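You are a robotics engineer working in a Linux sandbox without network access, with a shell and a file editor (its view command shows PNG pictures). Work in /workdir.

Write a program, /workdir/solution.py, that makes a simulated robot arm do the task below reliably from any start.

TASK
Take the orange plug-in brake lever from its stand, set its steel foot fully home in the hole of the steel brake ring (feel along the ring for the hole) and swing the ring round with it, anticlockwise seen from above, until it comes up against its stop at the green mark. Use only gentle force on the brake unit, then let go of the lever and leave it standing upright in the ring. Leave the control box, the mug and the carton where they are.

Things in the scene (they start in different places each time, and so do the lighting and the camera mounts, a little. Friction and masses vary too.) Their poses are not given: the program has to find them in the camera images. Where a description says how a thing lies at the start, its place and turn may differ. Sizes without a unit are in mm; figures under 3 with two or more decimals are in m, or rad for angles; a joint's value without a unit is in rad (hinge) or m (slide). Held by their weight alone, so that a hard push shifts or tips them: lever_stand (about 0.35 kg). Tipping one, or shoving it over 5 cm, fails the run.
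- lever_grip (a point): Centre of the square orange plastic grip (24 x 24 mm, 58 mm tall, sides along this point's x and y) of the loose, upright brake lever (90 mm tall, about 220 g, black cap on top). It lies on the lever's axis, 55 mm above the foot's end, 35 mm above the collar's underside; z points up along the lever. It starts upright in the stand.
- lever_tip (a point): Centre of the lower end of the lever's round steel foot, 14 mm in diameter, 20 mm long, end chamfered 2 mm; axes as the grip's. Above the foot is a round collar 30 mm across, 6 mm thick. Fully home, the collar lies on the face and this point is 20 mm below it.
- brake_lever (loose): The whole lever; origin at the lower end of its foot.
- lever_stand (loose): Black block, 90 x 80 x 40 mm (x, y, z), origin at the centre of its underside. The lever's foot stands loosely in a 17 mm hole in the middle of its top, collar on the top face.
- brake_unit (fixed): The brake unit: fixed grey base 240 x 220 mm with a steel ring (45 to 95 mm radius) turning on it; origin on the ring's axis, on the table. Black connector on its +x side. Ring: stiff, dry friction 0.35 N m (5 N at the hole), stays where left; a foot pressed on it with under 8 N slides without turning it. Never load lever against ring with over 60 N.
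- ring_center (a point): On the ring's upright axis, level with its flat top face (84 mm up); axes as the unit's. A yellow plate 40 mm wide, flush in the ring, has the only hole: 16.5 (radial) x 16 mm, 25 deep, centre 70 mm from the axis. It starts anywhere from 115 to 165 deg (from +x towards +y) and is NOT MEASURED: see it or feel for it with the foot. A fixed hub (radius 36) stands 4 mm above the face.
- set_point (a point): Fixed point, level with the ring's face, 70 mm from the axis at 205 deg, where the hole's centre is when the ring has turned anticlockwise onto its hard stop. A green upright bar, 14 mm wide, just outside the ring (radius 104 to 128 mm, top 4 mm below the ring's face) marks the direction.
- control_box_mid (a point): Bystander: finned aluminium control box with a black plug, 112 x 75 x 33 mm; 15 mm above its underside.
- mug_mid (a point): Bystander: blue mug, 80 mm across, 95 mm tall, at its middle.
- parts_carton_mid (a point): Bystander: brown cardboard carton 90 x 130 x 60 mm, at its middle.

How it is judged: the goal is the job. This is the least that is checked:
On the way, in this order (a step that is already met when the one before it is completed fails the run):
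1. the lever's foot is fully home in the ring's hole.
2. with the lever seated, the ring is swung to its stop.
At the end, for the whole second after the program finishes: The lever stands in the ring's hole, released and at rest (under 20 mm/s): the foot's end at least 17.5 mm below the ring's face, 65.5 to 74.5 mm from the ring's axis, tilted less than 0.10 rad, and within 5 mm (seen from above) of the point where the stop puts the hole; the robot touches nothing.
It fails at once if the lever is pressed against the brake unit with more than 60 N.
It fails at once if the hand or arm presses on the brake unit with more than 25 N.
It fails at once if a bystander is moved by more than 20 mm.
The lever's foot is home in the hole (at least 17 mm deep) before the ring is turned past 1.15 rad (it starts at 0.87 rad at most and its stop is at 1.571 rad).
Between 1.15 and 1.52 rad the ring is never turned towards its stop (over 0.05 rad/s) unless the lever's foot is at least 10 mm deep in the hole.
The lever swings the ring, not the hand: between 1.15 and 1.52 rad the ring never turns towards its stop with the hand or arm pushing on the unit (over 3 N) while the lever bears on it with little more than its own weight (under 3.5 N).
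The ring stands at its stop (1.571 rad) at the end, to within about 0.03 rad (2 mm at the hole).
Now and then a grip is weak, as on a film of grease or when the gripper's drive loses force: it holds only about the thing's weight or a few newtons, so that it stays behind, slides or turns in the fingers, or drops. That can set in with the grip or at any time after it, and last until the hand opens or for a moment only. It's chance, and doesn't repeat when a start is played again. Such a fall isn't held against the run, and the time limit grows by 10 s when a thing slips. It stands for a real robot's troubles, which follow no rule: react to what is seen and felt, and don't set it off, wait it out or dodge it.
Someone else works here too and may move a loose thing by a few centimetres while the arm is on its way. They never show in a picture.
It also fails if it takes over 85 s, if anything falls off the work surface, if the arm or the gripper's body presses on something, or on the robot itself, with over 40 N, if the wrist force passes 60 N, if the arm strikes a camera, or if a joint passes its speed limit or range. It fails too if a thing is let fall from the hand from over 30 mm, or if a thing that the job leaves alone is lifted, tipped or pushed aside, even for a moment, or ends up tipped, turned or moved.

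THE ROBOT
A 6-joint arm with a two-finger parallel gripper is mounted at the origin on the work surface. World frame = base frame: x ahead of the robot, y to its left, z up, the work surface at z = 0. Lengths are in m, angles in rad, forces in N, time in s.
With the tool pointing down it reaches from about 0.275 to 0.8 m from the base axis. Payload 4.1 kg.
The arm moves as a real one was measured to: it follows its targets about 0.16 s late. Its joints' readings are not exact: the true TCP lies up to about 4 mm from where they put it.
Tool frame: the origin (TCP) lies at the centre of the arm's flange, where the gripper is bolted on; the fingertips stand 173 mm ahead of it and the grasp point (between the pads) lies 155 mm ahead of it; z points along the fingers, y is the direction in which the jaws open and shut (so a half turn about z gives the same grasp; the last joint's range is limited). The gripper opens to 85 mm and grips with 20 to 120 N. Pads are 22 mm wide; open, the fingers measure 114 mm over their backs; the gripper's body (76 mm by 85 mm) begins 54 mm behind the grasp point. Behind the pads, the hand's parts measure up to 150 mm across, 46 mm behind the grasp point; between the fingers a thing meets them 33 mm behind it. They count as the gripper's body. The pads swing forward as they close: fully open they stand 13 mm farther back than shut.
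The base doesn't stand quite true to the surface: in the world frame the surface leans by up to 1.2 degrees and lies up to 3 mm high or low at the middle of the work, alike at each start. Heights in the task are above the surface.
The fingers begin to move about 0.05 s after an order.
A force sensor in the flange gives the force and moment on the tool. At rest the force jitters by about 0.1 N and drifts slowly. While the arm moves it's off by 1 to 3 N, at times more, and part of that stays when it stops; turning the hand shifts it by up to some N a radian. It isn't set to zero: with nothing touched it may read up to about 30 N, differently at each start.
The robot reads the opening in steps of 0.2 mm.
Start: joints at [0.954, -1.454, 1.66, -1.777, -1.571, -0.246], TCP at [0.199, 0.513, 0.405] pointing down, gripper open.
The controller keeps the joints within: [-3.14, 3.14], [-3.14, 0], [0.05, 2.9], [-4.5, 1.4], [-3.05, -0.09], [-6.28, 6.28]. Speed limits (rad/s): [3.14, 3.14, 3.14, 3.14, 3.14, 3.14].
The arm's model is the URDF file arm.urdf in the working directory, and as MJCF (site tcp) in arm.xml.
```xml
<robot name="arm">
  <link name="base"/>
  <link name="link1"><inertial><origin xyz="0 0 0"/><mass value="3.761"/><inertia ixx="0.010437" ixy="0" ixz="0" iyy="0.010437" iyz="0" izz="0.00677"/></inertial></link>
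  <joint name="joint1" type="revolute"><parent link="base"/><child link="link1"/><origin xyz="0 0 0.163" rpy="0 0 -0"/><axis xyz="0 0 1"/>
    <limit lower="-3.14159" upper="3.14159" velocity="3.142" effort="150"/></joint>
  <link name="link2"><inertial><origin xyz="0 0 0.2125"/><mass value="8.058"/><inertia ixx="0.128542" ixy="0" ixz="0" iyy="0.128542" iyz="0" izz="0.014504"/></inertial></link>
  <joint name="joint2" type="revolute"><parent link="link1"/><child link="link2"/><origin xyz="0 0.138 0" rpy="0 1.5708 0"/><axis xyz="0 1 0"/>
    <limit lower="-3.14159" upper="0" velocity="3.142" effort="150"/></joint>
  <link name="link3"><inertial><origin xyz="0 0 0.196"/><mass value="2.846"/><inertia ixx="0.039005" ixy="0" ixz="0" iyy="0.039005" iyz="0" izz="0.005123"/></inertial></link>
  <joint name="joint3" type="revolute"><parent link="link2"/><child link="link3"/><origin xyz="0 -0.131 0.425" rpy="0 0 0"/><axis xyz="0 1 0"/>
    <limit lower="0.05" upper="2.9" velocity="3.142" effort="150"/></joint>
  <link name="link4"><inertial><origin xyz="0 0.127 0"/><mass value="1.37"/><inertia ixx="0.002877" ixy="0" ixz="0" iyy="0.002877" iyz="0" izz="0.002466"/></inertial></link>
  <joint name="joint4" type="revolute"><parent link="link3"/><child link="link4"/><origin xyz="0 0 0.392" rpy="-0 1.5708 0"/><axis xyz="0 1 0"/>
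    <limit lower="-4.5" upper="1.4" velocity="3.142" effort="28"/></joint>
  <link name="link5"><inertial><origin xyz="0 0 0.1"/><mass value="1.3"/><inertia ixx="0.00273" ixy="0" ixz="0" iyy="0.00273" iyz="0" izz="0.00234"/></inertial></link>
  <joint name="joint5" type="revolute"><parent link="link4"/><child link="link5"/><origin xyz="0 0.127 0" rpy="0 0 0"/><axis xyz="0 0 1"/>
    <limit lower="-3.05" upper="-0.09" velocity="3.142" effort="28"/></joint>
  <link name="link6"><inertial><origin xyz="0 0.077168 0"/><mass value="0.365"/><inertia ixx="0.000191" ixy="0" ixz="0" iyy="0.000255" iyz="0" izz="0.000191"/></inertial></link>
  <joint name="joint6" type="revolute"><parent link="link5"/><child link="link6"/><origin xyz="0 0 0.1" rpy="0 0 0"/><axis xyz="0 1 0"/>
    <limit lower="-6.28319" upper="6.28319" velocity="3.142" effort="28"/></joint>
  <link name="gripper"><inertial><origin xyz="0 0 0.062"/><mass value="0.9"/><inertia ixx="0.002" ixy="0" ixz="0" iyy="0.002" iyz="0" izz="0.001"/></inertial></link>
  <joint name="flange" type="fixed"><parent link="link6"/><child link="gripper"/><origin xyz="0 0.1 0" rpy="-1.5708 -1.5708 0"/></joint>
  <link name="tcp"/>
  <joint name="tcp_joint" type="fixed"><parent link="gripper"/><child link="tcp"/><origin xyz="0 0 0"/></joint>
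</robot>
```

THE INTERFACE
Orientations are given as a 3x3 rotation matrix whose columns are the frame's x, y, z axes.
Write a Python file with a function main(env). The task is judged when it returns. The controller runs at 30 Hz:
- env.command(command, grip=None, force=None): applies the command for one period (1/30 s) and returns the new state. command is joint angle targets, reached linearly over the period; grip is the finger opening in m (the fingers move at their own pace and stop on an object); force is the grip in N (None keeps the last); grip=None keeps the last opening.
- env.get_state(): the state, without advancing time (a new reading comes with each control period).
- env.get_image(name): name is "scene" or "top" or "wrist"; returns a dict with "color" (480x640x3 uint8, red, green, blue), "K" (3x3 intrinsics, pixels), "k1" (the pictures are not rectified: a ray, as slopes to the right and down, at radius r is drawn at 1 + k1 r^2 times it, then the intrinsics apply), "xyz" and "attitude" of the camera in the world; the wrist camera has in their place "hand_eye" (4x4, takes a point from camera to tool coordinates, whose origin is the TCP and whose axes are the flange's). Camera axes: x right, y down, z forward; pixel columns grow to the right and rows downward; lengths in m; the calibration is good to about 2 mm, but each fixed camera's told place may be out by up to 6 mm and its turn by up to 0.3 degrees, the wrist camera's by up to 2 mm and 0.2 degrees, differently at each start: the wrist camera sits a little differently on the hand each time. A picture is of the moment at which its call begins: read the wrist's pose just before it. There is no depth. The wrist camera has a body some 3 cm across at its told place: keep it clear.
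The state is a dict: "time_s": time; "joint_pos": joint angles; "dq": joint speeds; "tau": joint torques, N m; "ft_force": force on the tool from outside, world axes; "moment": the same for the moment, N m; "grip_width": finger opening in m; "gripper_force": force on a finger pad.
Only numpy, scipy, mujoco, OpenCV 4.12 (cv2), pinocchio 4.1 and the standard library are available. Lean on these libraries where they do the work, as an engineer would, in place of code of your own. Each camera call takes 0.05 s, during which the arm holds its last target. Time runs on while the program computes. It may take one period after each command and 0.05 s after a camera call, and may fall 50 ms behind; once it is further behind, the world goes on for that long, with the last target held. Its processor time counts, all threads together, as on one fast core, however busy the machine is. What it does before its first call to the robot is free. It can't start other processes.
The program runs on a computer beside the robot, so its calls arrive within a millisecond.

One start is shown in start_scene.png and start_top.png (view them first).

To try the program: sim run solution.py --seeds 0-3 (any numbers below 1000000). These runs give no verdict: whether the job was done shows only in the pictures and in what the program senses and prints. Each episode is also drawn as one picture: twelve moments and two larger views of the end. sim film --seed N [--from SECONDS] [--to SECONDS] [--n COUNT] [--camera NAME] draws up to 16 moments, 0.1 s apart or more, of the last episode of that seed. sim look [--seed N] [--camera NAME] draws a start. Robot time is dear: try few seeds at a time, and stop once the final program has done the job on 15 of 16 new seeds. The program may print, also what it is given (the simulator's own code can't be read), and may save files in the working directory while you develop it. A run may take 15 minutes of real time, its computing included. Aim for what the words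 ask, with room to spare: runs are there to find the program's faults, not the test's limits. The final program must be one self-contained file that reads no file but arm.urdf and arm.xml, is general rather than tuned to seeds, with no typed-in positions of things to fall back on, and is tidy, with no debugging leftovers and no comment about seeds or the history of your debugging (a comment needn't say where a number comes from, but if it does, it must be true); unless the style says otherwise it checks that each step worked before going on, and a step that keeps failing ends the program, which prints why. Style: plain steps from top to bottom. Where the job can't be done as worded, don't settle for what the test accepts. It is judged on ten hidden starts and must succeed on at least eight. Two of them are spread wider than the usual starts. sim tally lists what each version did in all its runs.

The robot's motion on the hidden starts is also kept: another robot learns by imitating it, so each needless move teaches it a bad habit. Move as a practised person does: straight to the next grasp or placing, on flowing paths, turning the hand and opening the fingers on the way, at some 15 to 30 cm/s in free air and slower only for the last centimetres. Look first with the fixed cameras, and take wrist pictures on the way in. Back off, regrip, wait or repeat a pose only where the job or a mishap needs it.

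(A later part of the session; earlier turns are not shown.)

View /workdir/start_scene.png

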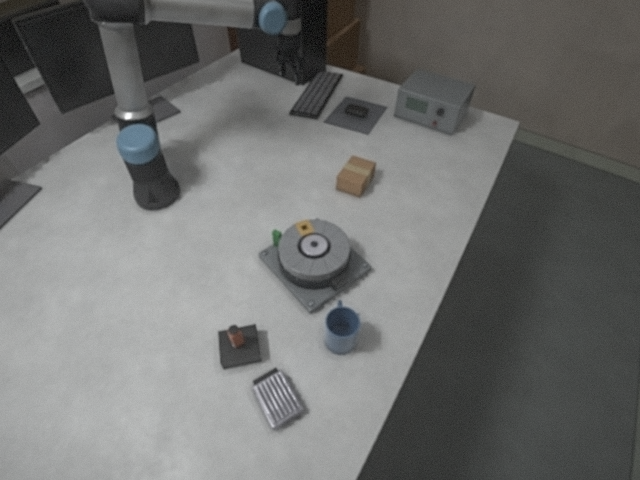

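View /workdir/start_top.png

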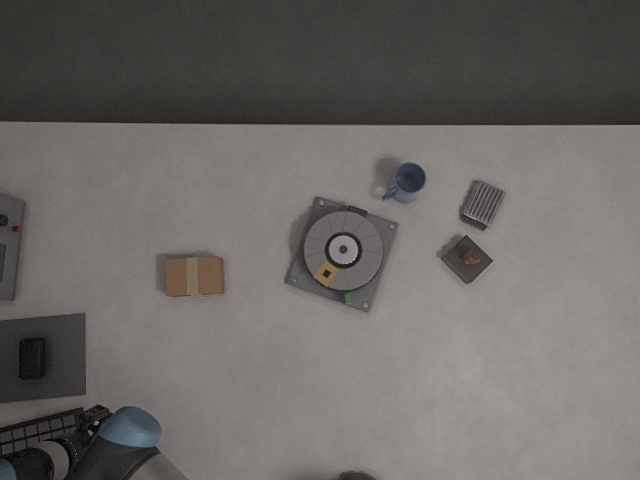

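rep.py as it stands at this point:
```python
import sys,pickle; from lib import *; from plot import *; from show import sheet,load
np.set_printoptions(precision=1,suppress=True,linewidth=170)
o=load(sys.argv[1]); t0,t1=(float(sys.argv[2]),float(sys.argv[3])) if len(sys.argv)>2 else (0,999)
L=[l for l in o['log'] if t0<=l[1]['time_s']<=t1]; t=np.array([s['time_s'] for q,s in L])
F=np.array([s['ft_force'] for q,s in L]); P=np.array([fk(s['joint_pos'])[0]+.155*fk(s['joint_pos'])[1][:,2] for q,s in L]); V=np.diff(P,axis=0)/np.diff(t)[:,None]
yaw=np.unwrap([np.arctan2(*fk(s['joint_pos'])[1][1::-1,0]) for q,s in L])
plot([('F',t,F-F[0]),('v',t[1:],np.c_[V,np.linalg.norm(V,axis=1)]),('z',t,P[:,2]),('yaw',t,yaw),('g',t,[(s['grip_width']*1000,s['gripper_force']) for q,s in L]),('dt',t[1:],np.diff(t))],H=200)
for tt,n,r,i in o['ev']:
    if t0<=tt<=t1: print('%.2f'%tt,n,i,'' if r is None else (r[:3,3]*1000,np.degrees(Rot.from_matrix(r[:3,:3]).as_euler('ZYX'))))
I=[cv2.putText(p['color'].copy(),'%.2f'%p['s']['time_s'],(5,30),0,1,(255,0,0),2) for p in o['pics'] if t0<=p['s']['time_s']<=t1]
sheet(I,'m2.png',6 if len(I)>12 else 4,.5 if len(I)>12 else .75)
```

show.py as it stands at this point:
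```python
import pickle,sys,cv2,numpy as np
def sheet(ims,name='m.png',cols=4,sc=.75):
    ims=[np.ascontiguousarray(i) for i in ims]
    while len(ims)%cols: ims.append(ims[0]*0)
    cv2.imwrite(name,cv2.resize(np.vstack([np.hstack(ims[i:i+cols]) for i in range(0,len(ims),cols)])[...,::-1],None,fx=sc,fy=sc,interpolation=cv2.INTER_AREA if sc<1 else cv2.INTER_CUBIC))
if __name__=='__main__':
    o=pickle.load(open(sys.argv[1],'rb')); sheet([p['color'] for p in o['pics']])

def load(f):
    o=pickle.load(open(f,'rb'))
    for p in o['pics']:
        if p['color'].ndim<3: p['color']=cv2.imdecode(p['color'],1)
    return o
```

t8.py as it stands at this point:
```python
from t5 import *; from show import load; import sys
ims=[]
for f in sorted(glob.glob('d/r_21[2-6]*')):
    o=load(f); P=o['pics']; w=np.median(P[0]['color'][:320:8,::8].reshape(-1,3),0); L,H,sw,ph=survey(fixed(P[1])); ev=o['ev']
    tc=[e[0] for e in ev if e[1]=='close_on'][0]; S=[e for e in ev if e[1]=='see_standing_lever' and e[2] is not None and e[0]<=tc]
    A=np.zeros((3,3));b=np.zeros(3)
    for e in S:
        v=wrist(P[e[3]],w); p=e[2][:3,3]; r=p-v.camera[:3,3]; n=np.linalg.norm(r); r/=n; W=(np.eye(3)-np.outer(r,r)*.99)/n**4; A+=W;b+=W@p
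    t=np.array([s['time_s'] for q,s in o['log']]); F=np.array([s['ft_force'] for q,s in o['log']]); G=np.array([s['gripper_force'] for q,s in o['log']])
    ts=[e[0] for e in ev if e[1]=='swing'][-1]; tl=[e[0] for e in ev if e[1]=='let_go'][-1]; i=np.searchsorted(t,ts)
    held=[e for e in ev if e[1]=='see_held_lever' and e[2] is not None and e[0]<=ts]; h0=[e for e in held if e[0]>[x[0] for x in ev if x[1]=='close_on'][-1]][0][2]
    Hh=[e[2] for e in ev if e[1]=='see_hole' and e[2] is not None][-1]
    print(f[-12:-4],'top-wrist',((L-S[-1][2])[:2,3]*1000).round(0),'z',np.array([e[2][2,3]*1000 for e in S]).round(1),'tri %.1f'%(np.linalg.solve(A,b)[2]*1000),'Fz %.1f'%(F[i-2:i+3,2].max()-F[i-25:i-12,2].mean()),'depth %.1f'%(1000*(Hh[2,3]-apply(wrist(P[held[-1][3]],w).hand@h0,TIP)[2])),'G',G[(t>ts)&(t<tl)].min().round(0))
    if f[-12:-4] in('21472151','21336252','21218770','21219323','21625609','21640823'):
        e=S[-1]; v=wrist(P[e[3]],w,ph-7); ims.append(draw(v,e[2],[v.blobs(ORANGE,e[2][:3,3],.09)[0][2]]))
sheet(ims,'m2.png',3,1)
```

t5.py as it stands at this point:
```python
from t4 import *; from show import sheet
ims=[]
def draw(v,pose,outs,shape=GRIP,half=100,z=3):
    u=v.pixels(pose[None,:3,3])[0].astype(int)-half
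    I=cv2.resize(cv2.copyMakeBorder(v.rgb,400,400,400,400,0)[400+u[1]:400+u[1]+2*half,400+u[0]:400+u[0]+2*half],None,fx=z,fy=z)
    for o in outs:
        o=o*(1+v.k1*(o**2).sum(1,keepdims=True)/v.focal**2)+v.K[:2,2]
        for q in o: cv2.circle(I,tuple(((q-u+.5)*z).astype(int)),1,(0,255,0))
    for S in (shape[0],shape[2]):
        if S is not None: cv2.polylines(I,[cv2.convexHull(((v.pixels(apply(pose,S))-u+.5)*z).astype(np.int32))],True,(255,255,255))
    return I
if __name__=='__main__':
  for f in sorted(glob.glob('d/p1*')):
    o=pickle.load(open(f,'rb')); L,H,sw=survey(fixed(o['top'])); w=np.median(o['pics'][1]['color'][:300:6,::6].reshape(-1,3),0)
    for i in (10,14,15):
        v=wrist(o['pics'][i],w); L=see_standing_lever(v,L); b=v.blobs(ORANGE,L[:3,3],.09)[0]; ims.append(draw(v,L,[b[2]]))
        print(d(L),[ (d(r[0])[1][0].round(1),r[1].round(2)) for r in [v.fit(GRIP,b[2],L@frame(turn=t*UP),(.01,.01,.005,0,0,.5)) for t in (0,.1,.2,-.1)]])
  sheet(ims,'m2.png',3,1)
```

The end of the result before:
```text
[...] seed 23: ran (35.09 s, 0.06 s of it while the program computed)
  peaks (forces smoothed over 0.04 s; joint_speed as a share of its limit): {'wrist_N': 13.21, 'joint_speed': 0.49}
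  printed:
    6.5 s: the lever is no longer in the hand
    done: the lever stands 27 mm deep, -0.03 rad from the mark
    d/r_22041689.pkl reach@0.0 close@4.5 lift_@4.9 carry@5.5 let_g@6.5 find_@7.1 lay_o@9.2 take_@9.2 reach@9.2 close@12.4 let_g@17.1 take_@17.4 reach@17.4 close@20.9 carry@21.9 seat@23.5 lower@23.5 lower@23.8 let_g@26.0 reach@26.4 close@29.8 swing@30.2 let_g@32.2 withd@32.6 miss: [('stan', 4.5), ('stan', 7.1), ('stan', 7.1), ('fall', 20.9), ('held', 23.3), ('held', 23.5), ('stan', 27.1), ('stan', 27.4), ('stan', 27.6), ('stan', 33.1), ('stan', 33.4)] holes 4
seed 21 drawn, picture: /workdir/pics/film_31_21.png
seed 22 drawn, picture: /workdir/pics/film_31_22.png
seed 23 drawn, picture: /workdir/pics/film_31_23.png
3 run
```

```bash
cd /workdir; python3 rep.py d/r_22045678.pkl 6 13; cp m2.png a2.png;cp m.png a1.png; python3 rep.py d/r_22015437.pkl 6 13; cp m2.png b2.png; python3 rep.py d/r_22041689.pkl 16.5 36
```

View /workdir/a2.png

View /workdir/b2.png

View /workdir/m2.png

```text
6.12 see_held_lever 11 (array([ 1.8, -0.5, 12. ]), array([  0. ,  -0.6, 180. ]))
6.12 see_hole 11 
6.47 let_go None 
7.02 find_again None 
7.05 see_standing_lever 13 
7.05 see_standing_lever 13 
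9.48 take_fallen None 
9.48 reach_for None 
9.77 see_fallen_lever 16 (array([ 564.3, -122.9,   11.8]), array([ 92.6,  83.5, -99.9]))
10.05 see_fallen_lever 17 (array([ 564.5, -122.9,   12.4]), array([  90.2,   83.7, -102.1]))
10.33 see_fallen_lever 18 (array([ 564.8, -123.5,   12.5]), array([  75.7,   86.7, -116.4]))
10.62 see_fallen_lever 19 (array([ 565.1, -124.1,   14. ]), array([-37.2,  87.9, 130.7]))
10.90 see_fallen_lever 20 (array([ 564.9, -124.3,   15.2]), array([-58. ,  86.3, 110.1]))
11.18 see_fallen_lever 21 (array([ 564.8, -124.1,   15.3]), array([-49. ,  88.3, 119.1]))
11.47 see_fallen_lever 22 (array([ 564.7, -123.9,   15.7]), array([  48.3,   88. , -143.9]))
11.75 see_fallen_lever 23 (array([ 564.7, -124.1,   16. ]), array([-54.2,  85.7, 113.7]))
12.20 let_go None 
12.30 find_again None 
12.33 see_standing_lever 24 
6.27 let_go None 
6.82 find_again None 
6.85 see_standing_lever 13 
6.85 see_standing_lever 13 
9.25 take_fallen None 
9.25 reach_for None 
9.53 see_fallen_lever 16 (array([479.4, -96.4,   8.9]), array([151.8,  80.3, -91. ]))
9.82 see_fallen_lever 17 (array([479.7, -96.6,   9.2]), array([145.9,  81.2, -97.1]))
10.10 see_fallen_lever 18 (array([480.3, -97.1,   9.8]), array([145.4,  80.3, -97.6]))
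10.38 see_fallen_lever 19 (array([481.7, -97.9,  10.5]), array([ 119.7,   86.9, -123.1]))
10.67 see_fallen_lever 20 (array([482.6, -98.2,  12.6]), array([ 14.8,  86.6, 132.1]))
10.95 see_fallen_lever 21 (array([482. , -97.7,  14.9]), array([  79.4,   86.6, -163.2]))
11.23 see_fallen_lever 22 (array([481.8, -97.6,  15.2]), array([  89.3,   85.5, -153.4]))
11.52 see_fallen_lever 23 (array([482.1, -97.9,  15.7]), array([ 15.6,  83.4, 133.1]))
11.80 see_fallen_lever 24 (array([482.2, -98. ,  16.4]), array([ 12.2,  82.5, 129.7]))
12.28 let_go None 
12.38 find_again None 
12.42 see_standing_lever 25 
17.05 see_held_lever 31 (array([8.5, 0.1, 7.6]), array([-180. ,   88.7,    0. ]))
17.05 let_go None 
17.43 take_fallen None 
17.43 reach_for None 
18.20 see_fallen_lever 32 (array([565.9, 137.1, 101.5]), array([ 52.2, -86.3, -98.3]))
18.48 see_fallen_lever 33 (array([565.9, 137.4, 101.1]), array([  60.1,  -86.4, -106.1]))
18.77 see_fallen_lever 34 (array([566.5, 137.8, 103.7]), array([  55.4,  -85.8, -101.3]))
19.05 see_fallen_lever 35 (array([566.4, 137.8, 102. ]), array([ 49.8, -86.3, -95.8]))
19.33 see_fallen_lever 36 (array([566.6, 138. , 103. ]), array([  70.2,  -88.8, -116.1]))
19.62 see_fallen_lever 37 (array([566.8, 138.1, 103.5]), array([152.6, -88.7, 161.6]))
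19.90 see_fallen_lever 38 (array([566.7, 138. , 104.1]), array([  57.6,  -84.9, -103.5]))
20.18 see_fallen_lever 39 (array([566.7, 138. , 104.6]), array([  59.1,  -84.5, -104.9]))
20.47 see_fallen_lever 40 (array([566.8, 138. , 104.5]), array([138.2, -87.8, 176.3]))
20.75 see_fallen_lever 41 (array([566.8, 138. , 105.2]), array([  69.9,  -84.5, -115.4]))
20.90 see_fallen_lever 42 
20.90 close_on None 
21.22 see_held_lever 43 (array([ 7.2, -0.6, 17.6]), array([ -0. ,  56.9, 180. ]))
21.87 see_held_lever 44 (array([ 7.1, -0.6, 17.8]), array([  0. ,  56.3, 180. ]))
21.87 carry None 
22.22 see_held_lever 45 (array([ 7.2, -0.6, 17.8]), array([  0. ,  56.5, 180. ]))
22.22 see_hole 45 
22.57 see_held_lever 46 (array([ 7. , -0.6, 17.4]), array([ -0. ,  57.3, 180. ]))
22.57 see_hole 46 (array([560.7, 232.7,  81.6]), array([145.7,   0. ,   0. ]))
22.92 see_held_lever 47 (array([ 6.7, -0.6, 17.4]), array([  0. ,  57.2, 180. ]))
22.92 see_hole 47 (array([561.4, 227.5,  92.7]), array([145.2,   0. ,   0. ]))
23.27 see_held_lever 48 
23.27 see_hole 48 (array([561.7, 225.6,  92.6]), array([145.4,   0. ,   0. ]))
23.48 see_held_lever 49 
23.48 see_hole 49 (array([561.8, 224.7,  92.2]), array([145.6,   0. ,   0. ]))
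23.48 seat None 
23.48 lower None 
23.77 see_held_lever 50 (array([ 6.8, -0.6, 17.4]), array([  0. ,  58.5, 180. ]))
23.77 see_hole 50 
23.77 lower None 
25.98 see_held_lever 51 (array([ 6.3, -0.6, 17.6]), array([  0. ,  57.1, 180. ]))
25.98 let_go None 
26.37 reach_for None 
27.07 see_standing_lever 52 
27.35 see_standing_lever 53 
27.63 see_standing_lever 54 
27.92 see_standing_lever 55 (array([557. , 228.6, 121.8]), array([111.9,   0. ,   0. ]))
28.20 see_standing_lever 56 (array([557. , 228.3, 120.9]), array([111.7,   0. ,   0. ]))
28.48 see_standing_lever 57 (array([557.6, 228.7, 121.5]), array([111.6,   0. ,   0. ]))
28.77 see_standing_lever 58 (array([557.9, 229.7, 120.4]), array([110.4,   0. ,   0. ]))
29.05 see_standing_lever 59 (array([557.8, 229.9, 119.8]), array([112.3,   0. ,   0. ]))
29.33 see_standing_lever 60 (array([558.2, 229.3, 122.1]), array([113.4,   0. ,   0. ]))
29.62 see_standing_lever 61 (array([558.8, 228.7, 124.2]), array([109.7,   0. ,   0. ]))
29.80 see_standing_lever 62 (array([558.9, 228.6, 124.7]), array([109.9,   0. ,   0. ]))
29.80 close_on None 
30.18 see_held_lever 63 (array([1.6, 0.7, 3.2]), array([  0. ,  -0.6, 180. ]))
30.18 swing None 
30.77 see_held_lever 64 (array([1.7, 0.7, 3. ]), array([  0. ,  -0.6, 180. ]))
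32.22 let_go None 
32.58 withdraw_and_check None 
33.12 see_standing_lever 65 
33.37 see_standing_lever 66 
33.62 see_standing_lever 67 (array([545.6, 175.8, 120.3]), array([163.6,   0. ,   0. ]))
```

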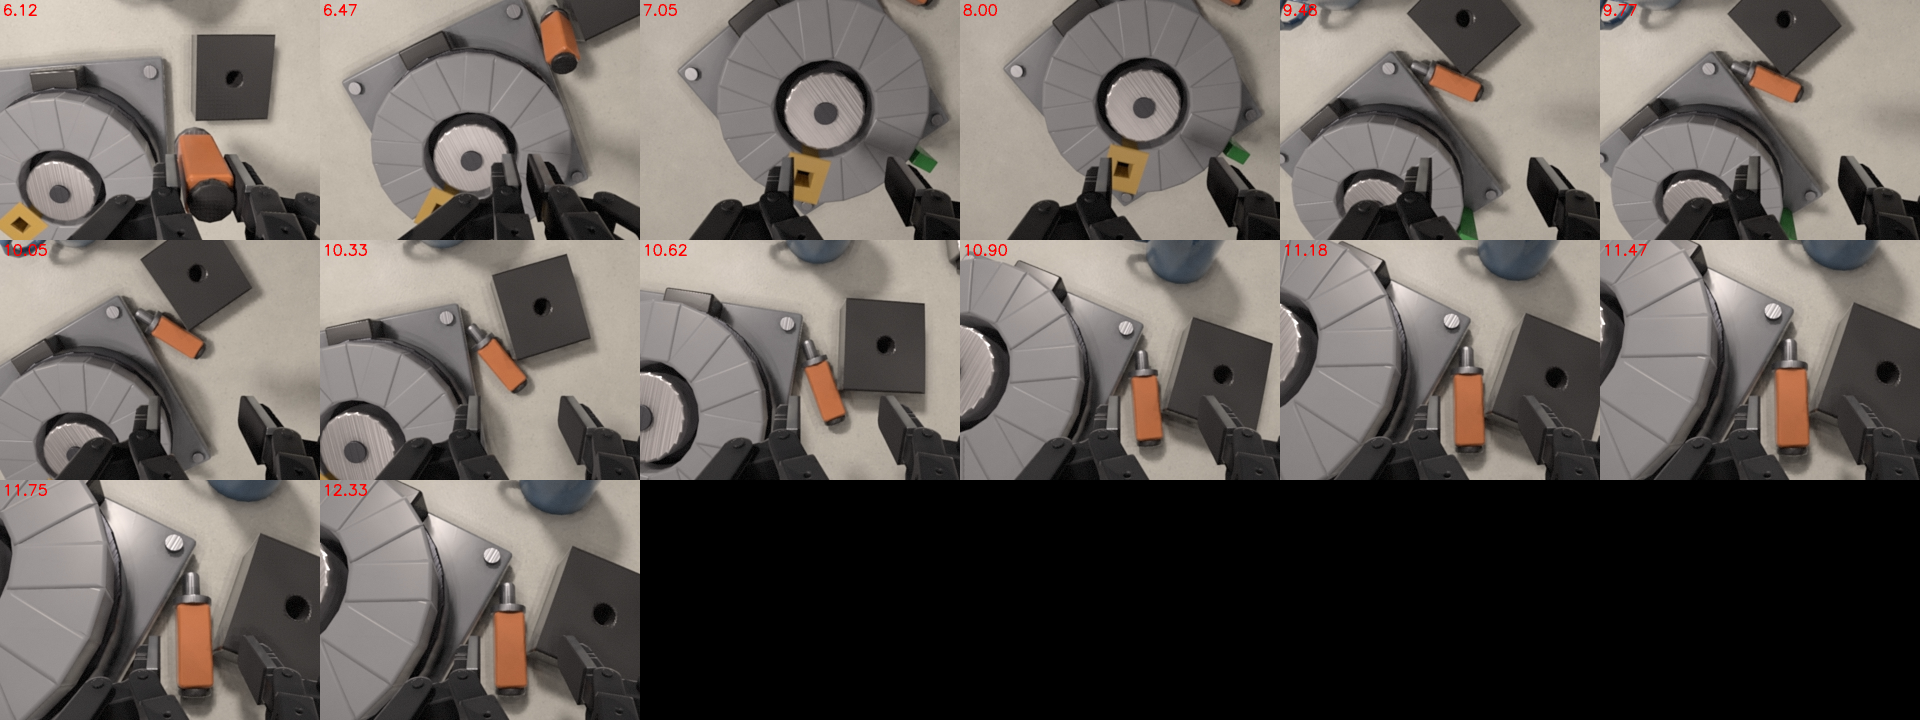

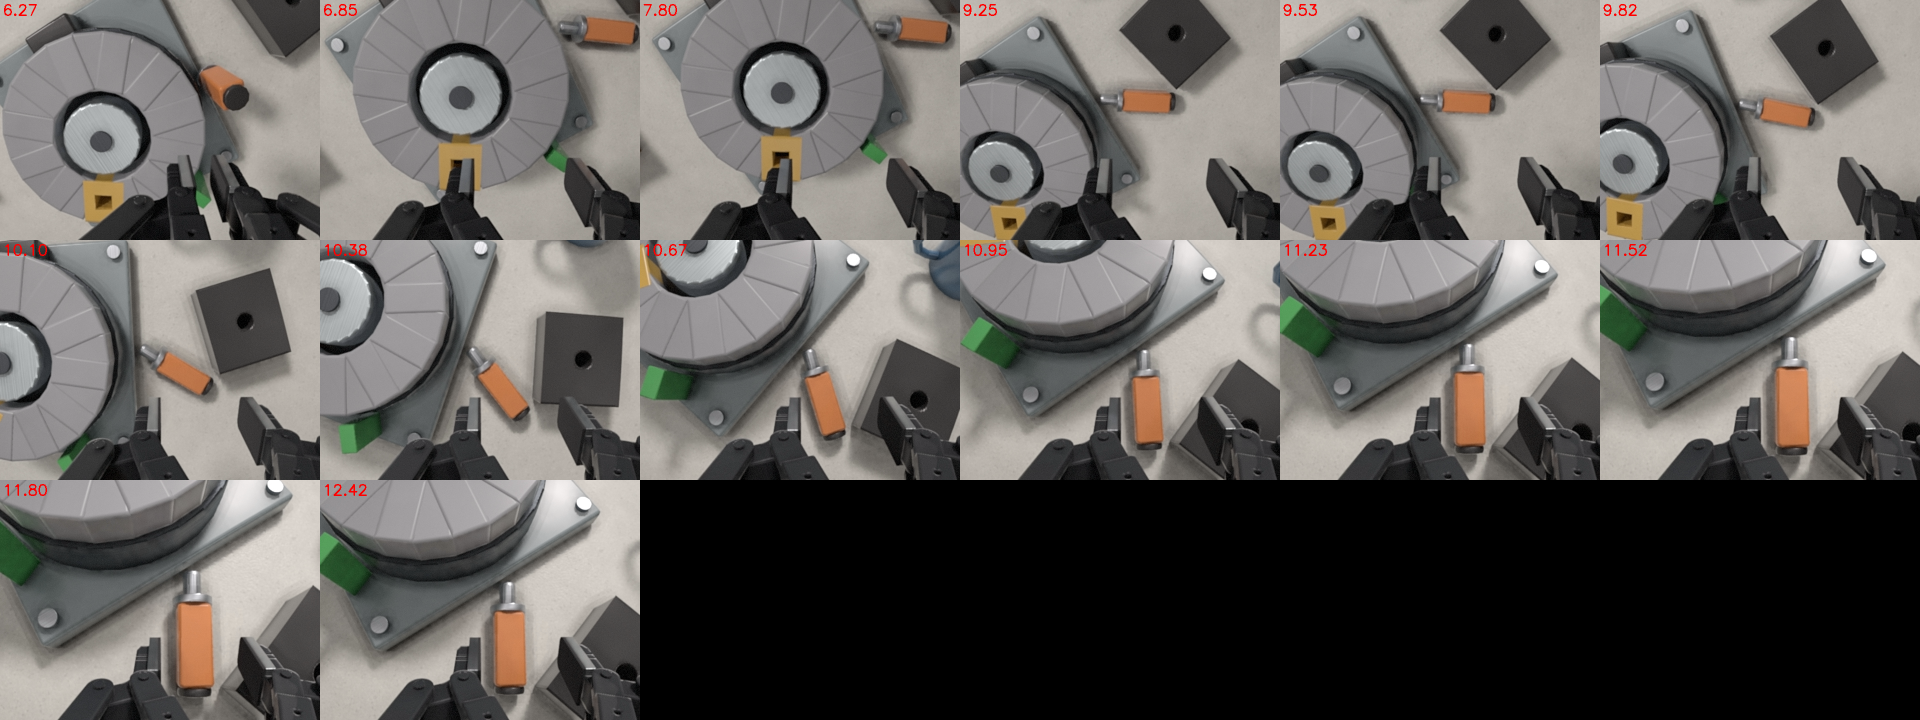

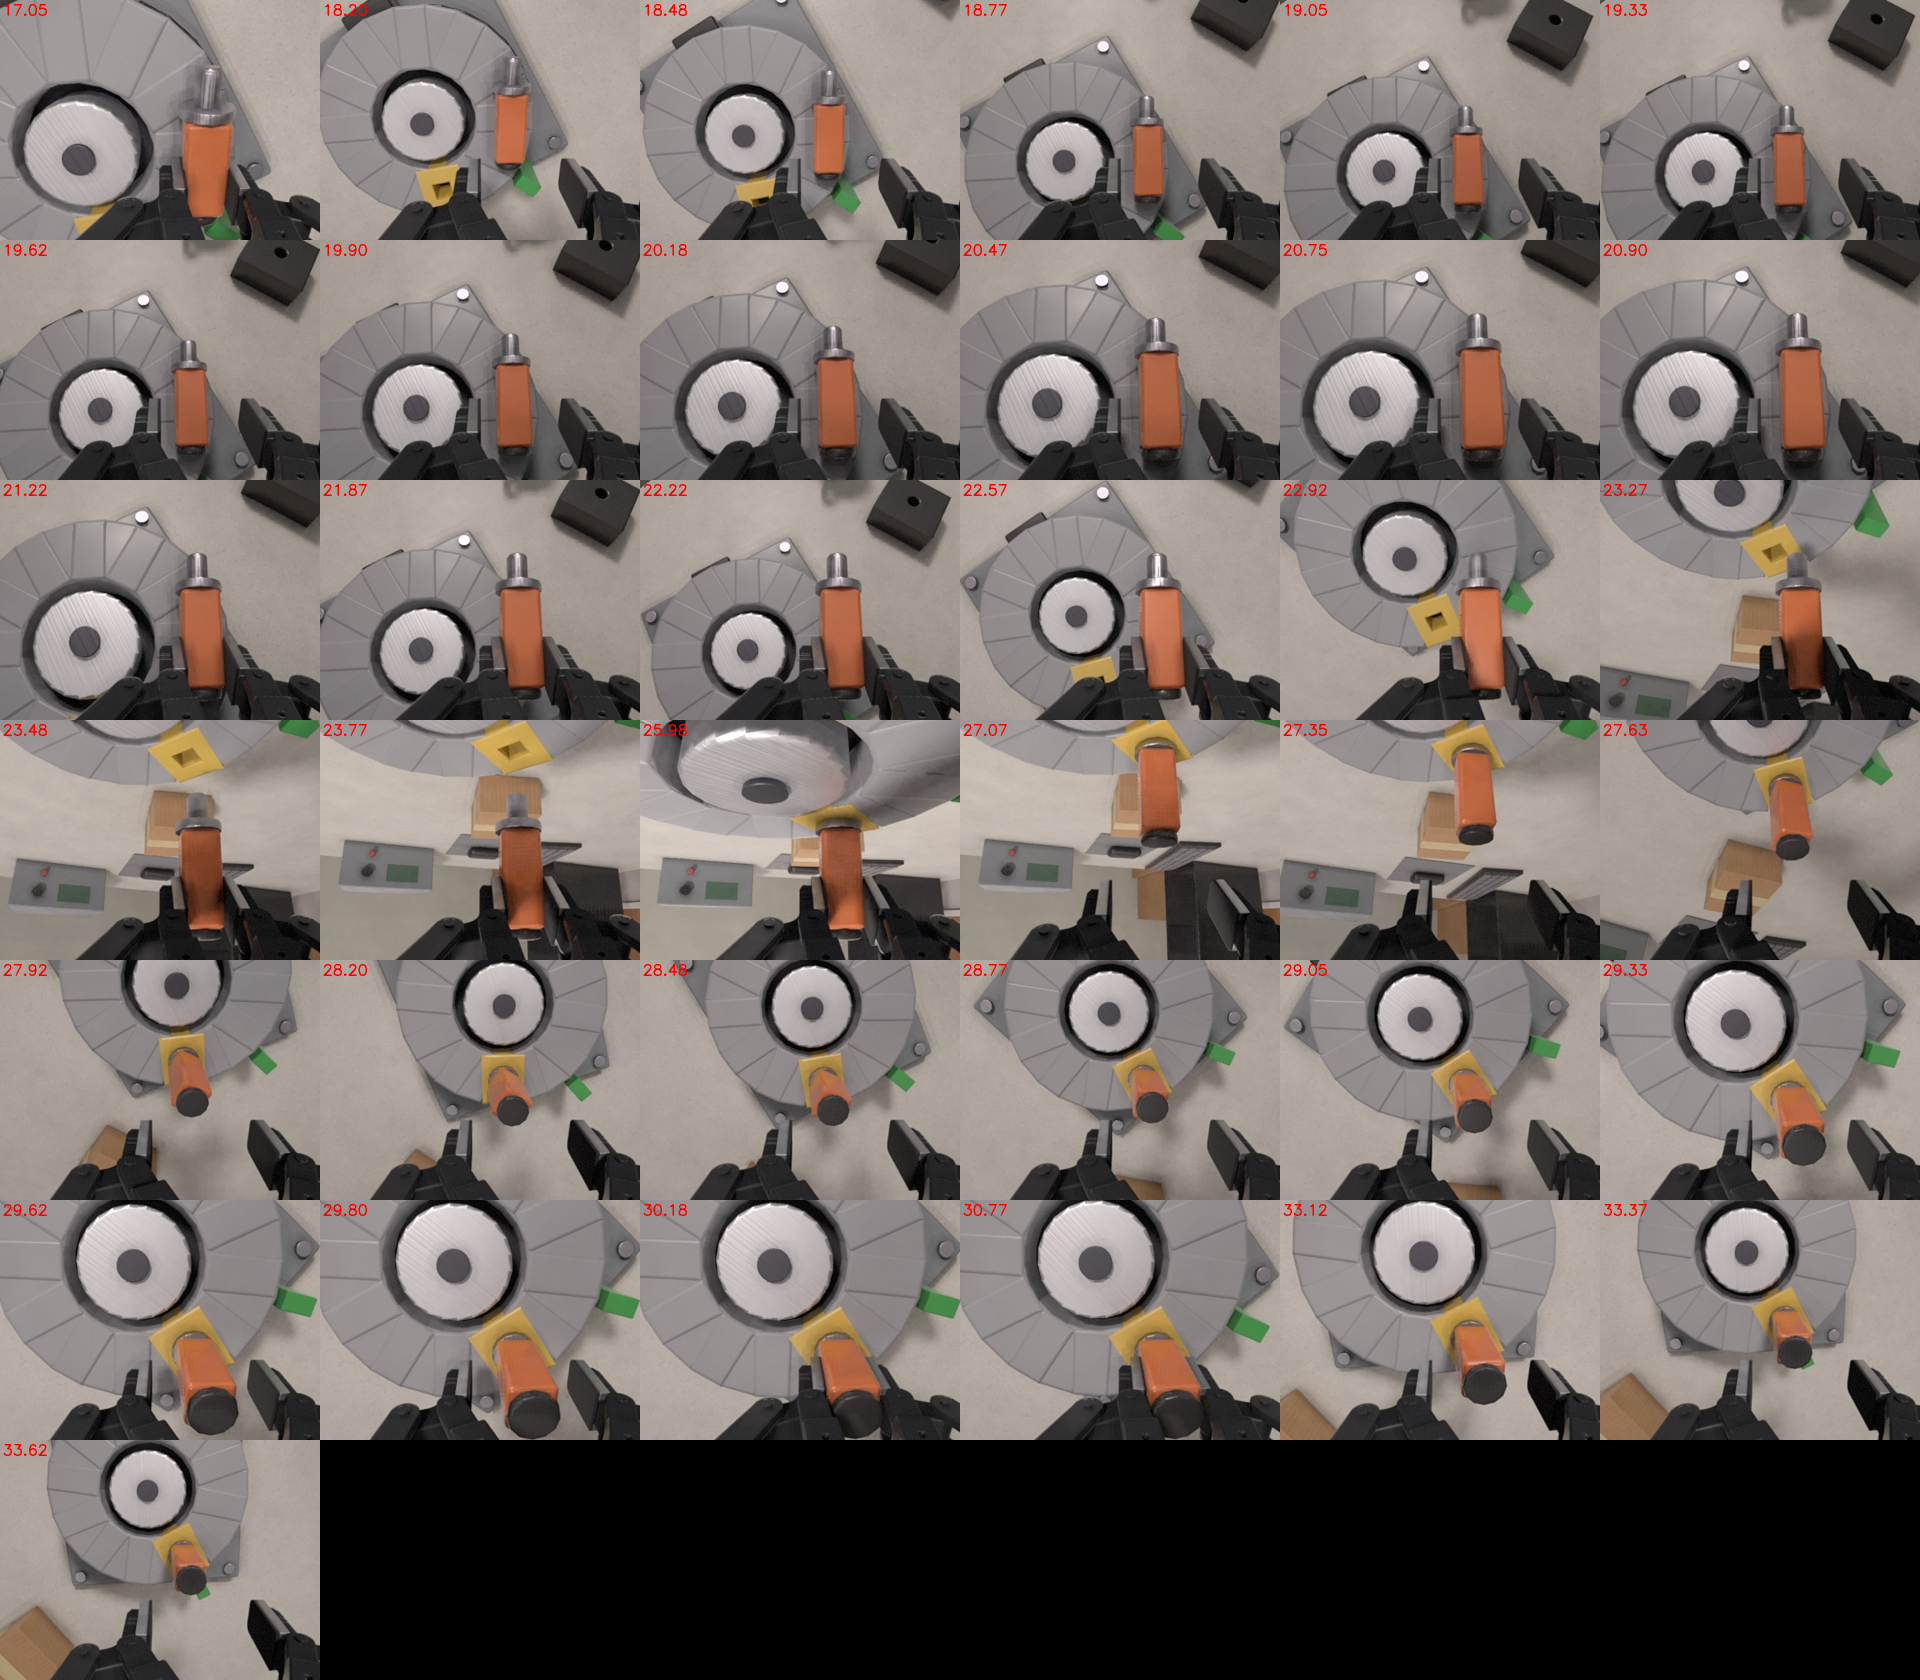

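```bash
cd /workdir; sed -i 's/for S in (shape\[0\],shape\[2\]):/for S in (shape[0],*shape[2][:1]):/' t5.py; cat > t9.py <<'E'
from t5 import *; from show import load; import sys
ims=[]
for f in sorted(glob.glob('d/r_21[2-6]*'))+['d/r_22041689.pkl']:
    o=load(f); P=o['pics']; w=np.median(P[0]['color'][:320:8,::8].reshape(-1,3),0); L,H,sw,ph=survey(fixed(P[1])); ev=o['ev']
    tw=[e[0] for e in ev if e[1]=='withdraw_and_check'][0]; S=[e for e in ev if e[1]=='see_standing_lever' and e[0]>tw]
    for e in S:
        v=wrist(P[e[3]],w,ph-7); g=S[-1][2]; b=v.blobs(ORANGE,g[:3,3],.09)[0]; T,a=fit_upright(v,b[2],g,.005); print(f[-12:-4],round(ph),round(b[3]),round(a,2),d(T)[0]); ims.append(draw(v,T,[b[2]],half=68,z=2))
sheet(ims,'m2.png',7,1)
E
python3 t9.py
```

View /workdir/m2.png

```text
21213679 48 22 0.82 [519.52  10.85 124.62]
21215344 40 21 0.82 [493.48 140.38 126.28]
21218770 46 18 0.79 [511.84  26.65 121.9 ]
21219323 44 18 0.79 [637.16  97.99 122.88]
21306655 41 22 0.72 [442.62  78.49 122.62]
21336252 44 20 0.75 [562.49 182.9  125.86]
21443614 41 20 0.77 [561.16  44.76 123.74]
21447479 47 19 0.8 [620.09  69.95 123.28]
21468945 39 19 0.72 [535.16  94.4  124.81]
21472151 41 17 0.79 [579.5   61.39 124.18]
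21504927 41 22 0.76 [566.85  92.12 124.59]
21508098 40 20 0.69 [602.49 129.32 124.28]
21539487 42 18 0.81 [584.46 -27.68 122.  ]
21554518 45 19 0.81 [456.43  78.21 127.05]
21567784 41 20 0.85 [467.54  68.7  125.43]
21599890 47 19 0.84 [475.76 188.44 127.98]
21625609 44 20 0.68 [507.41 164.5  126.41]
21640823 42 20 0.64 [529.19  99.08 123.58]
22041689 44 18 0.41 [544.67 175.18 121.13]
22041689 44 19 0.61 [545.87 175.74 121.83]
22041689 44 20 0.69 [545.5  175.76 120.16]
```

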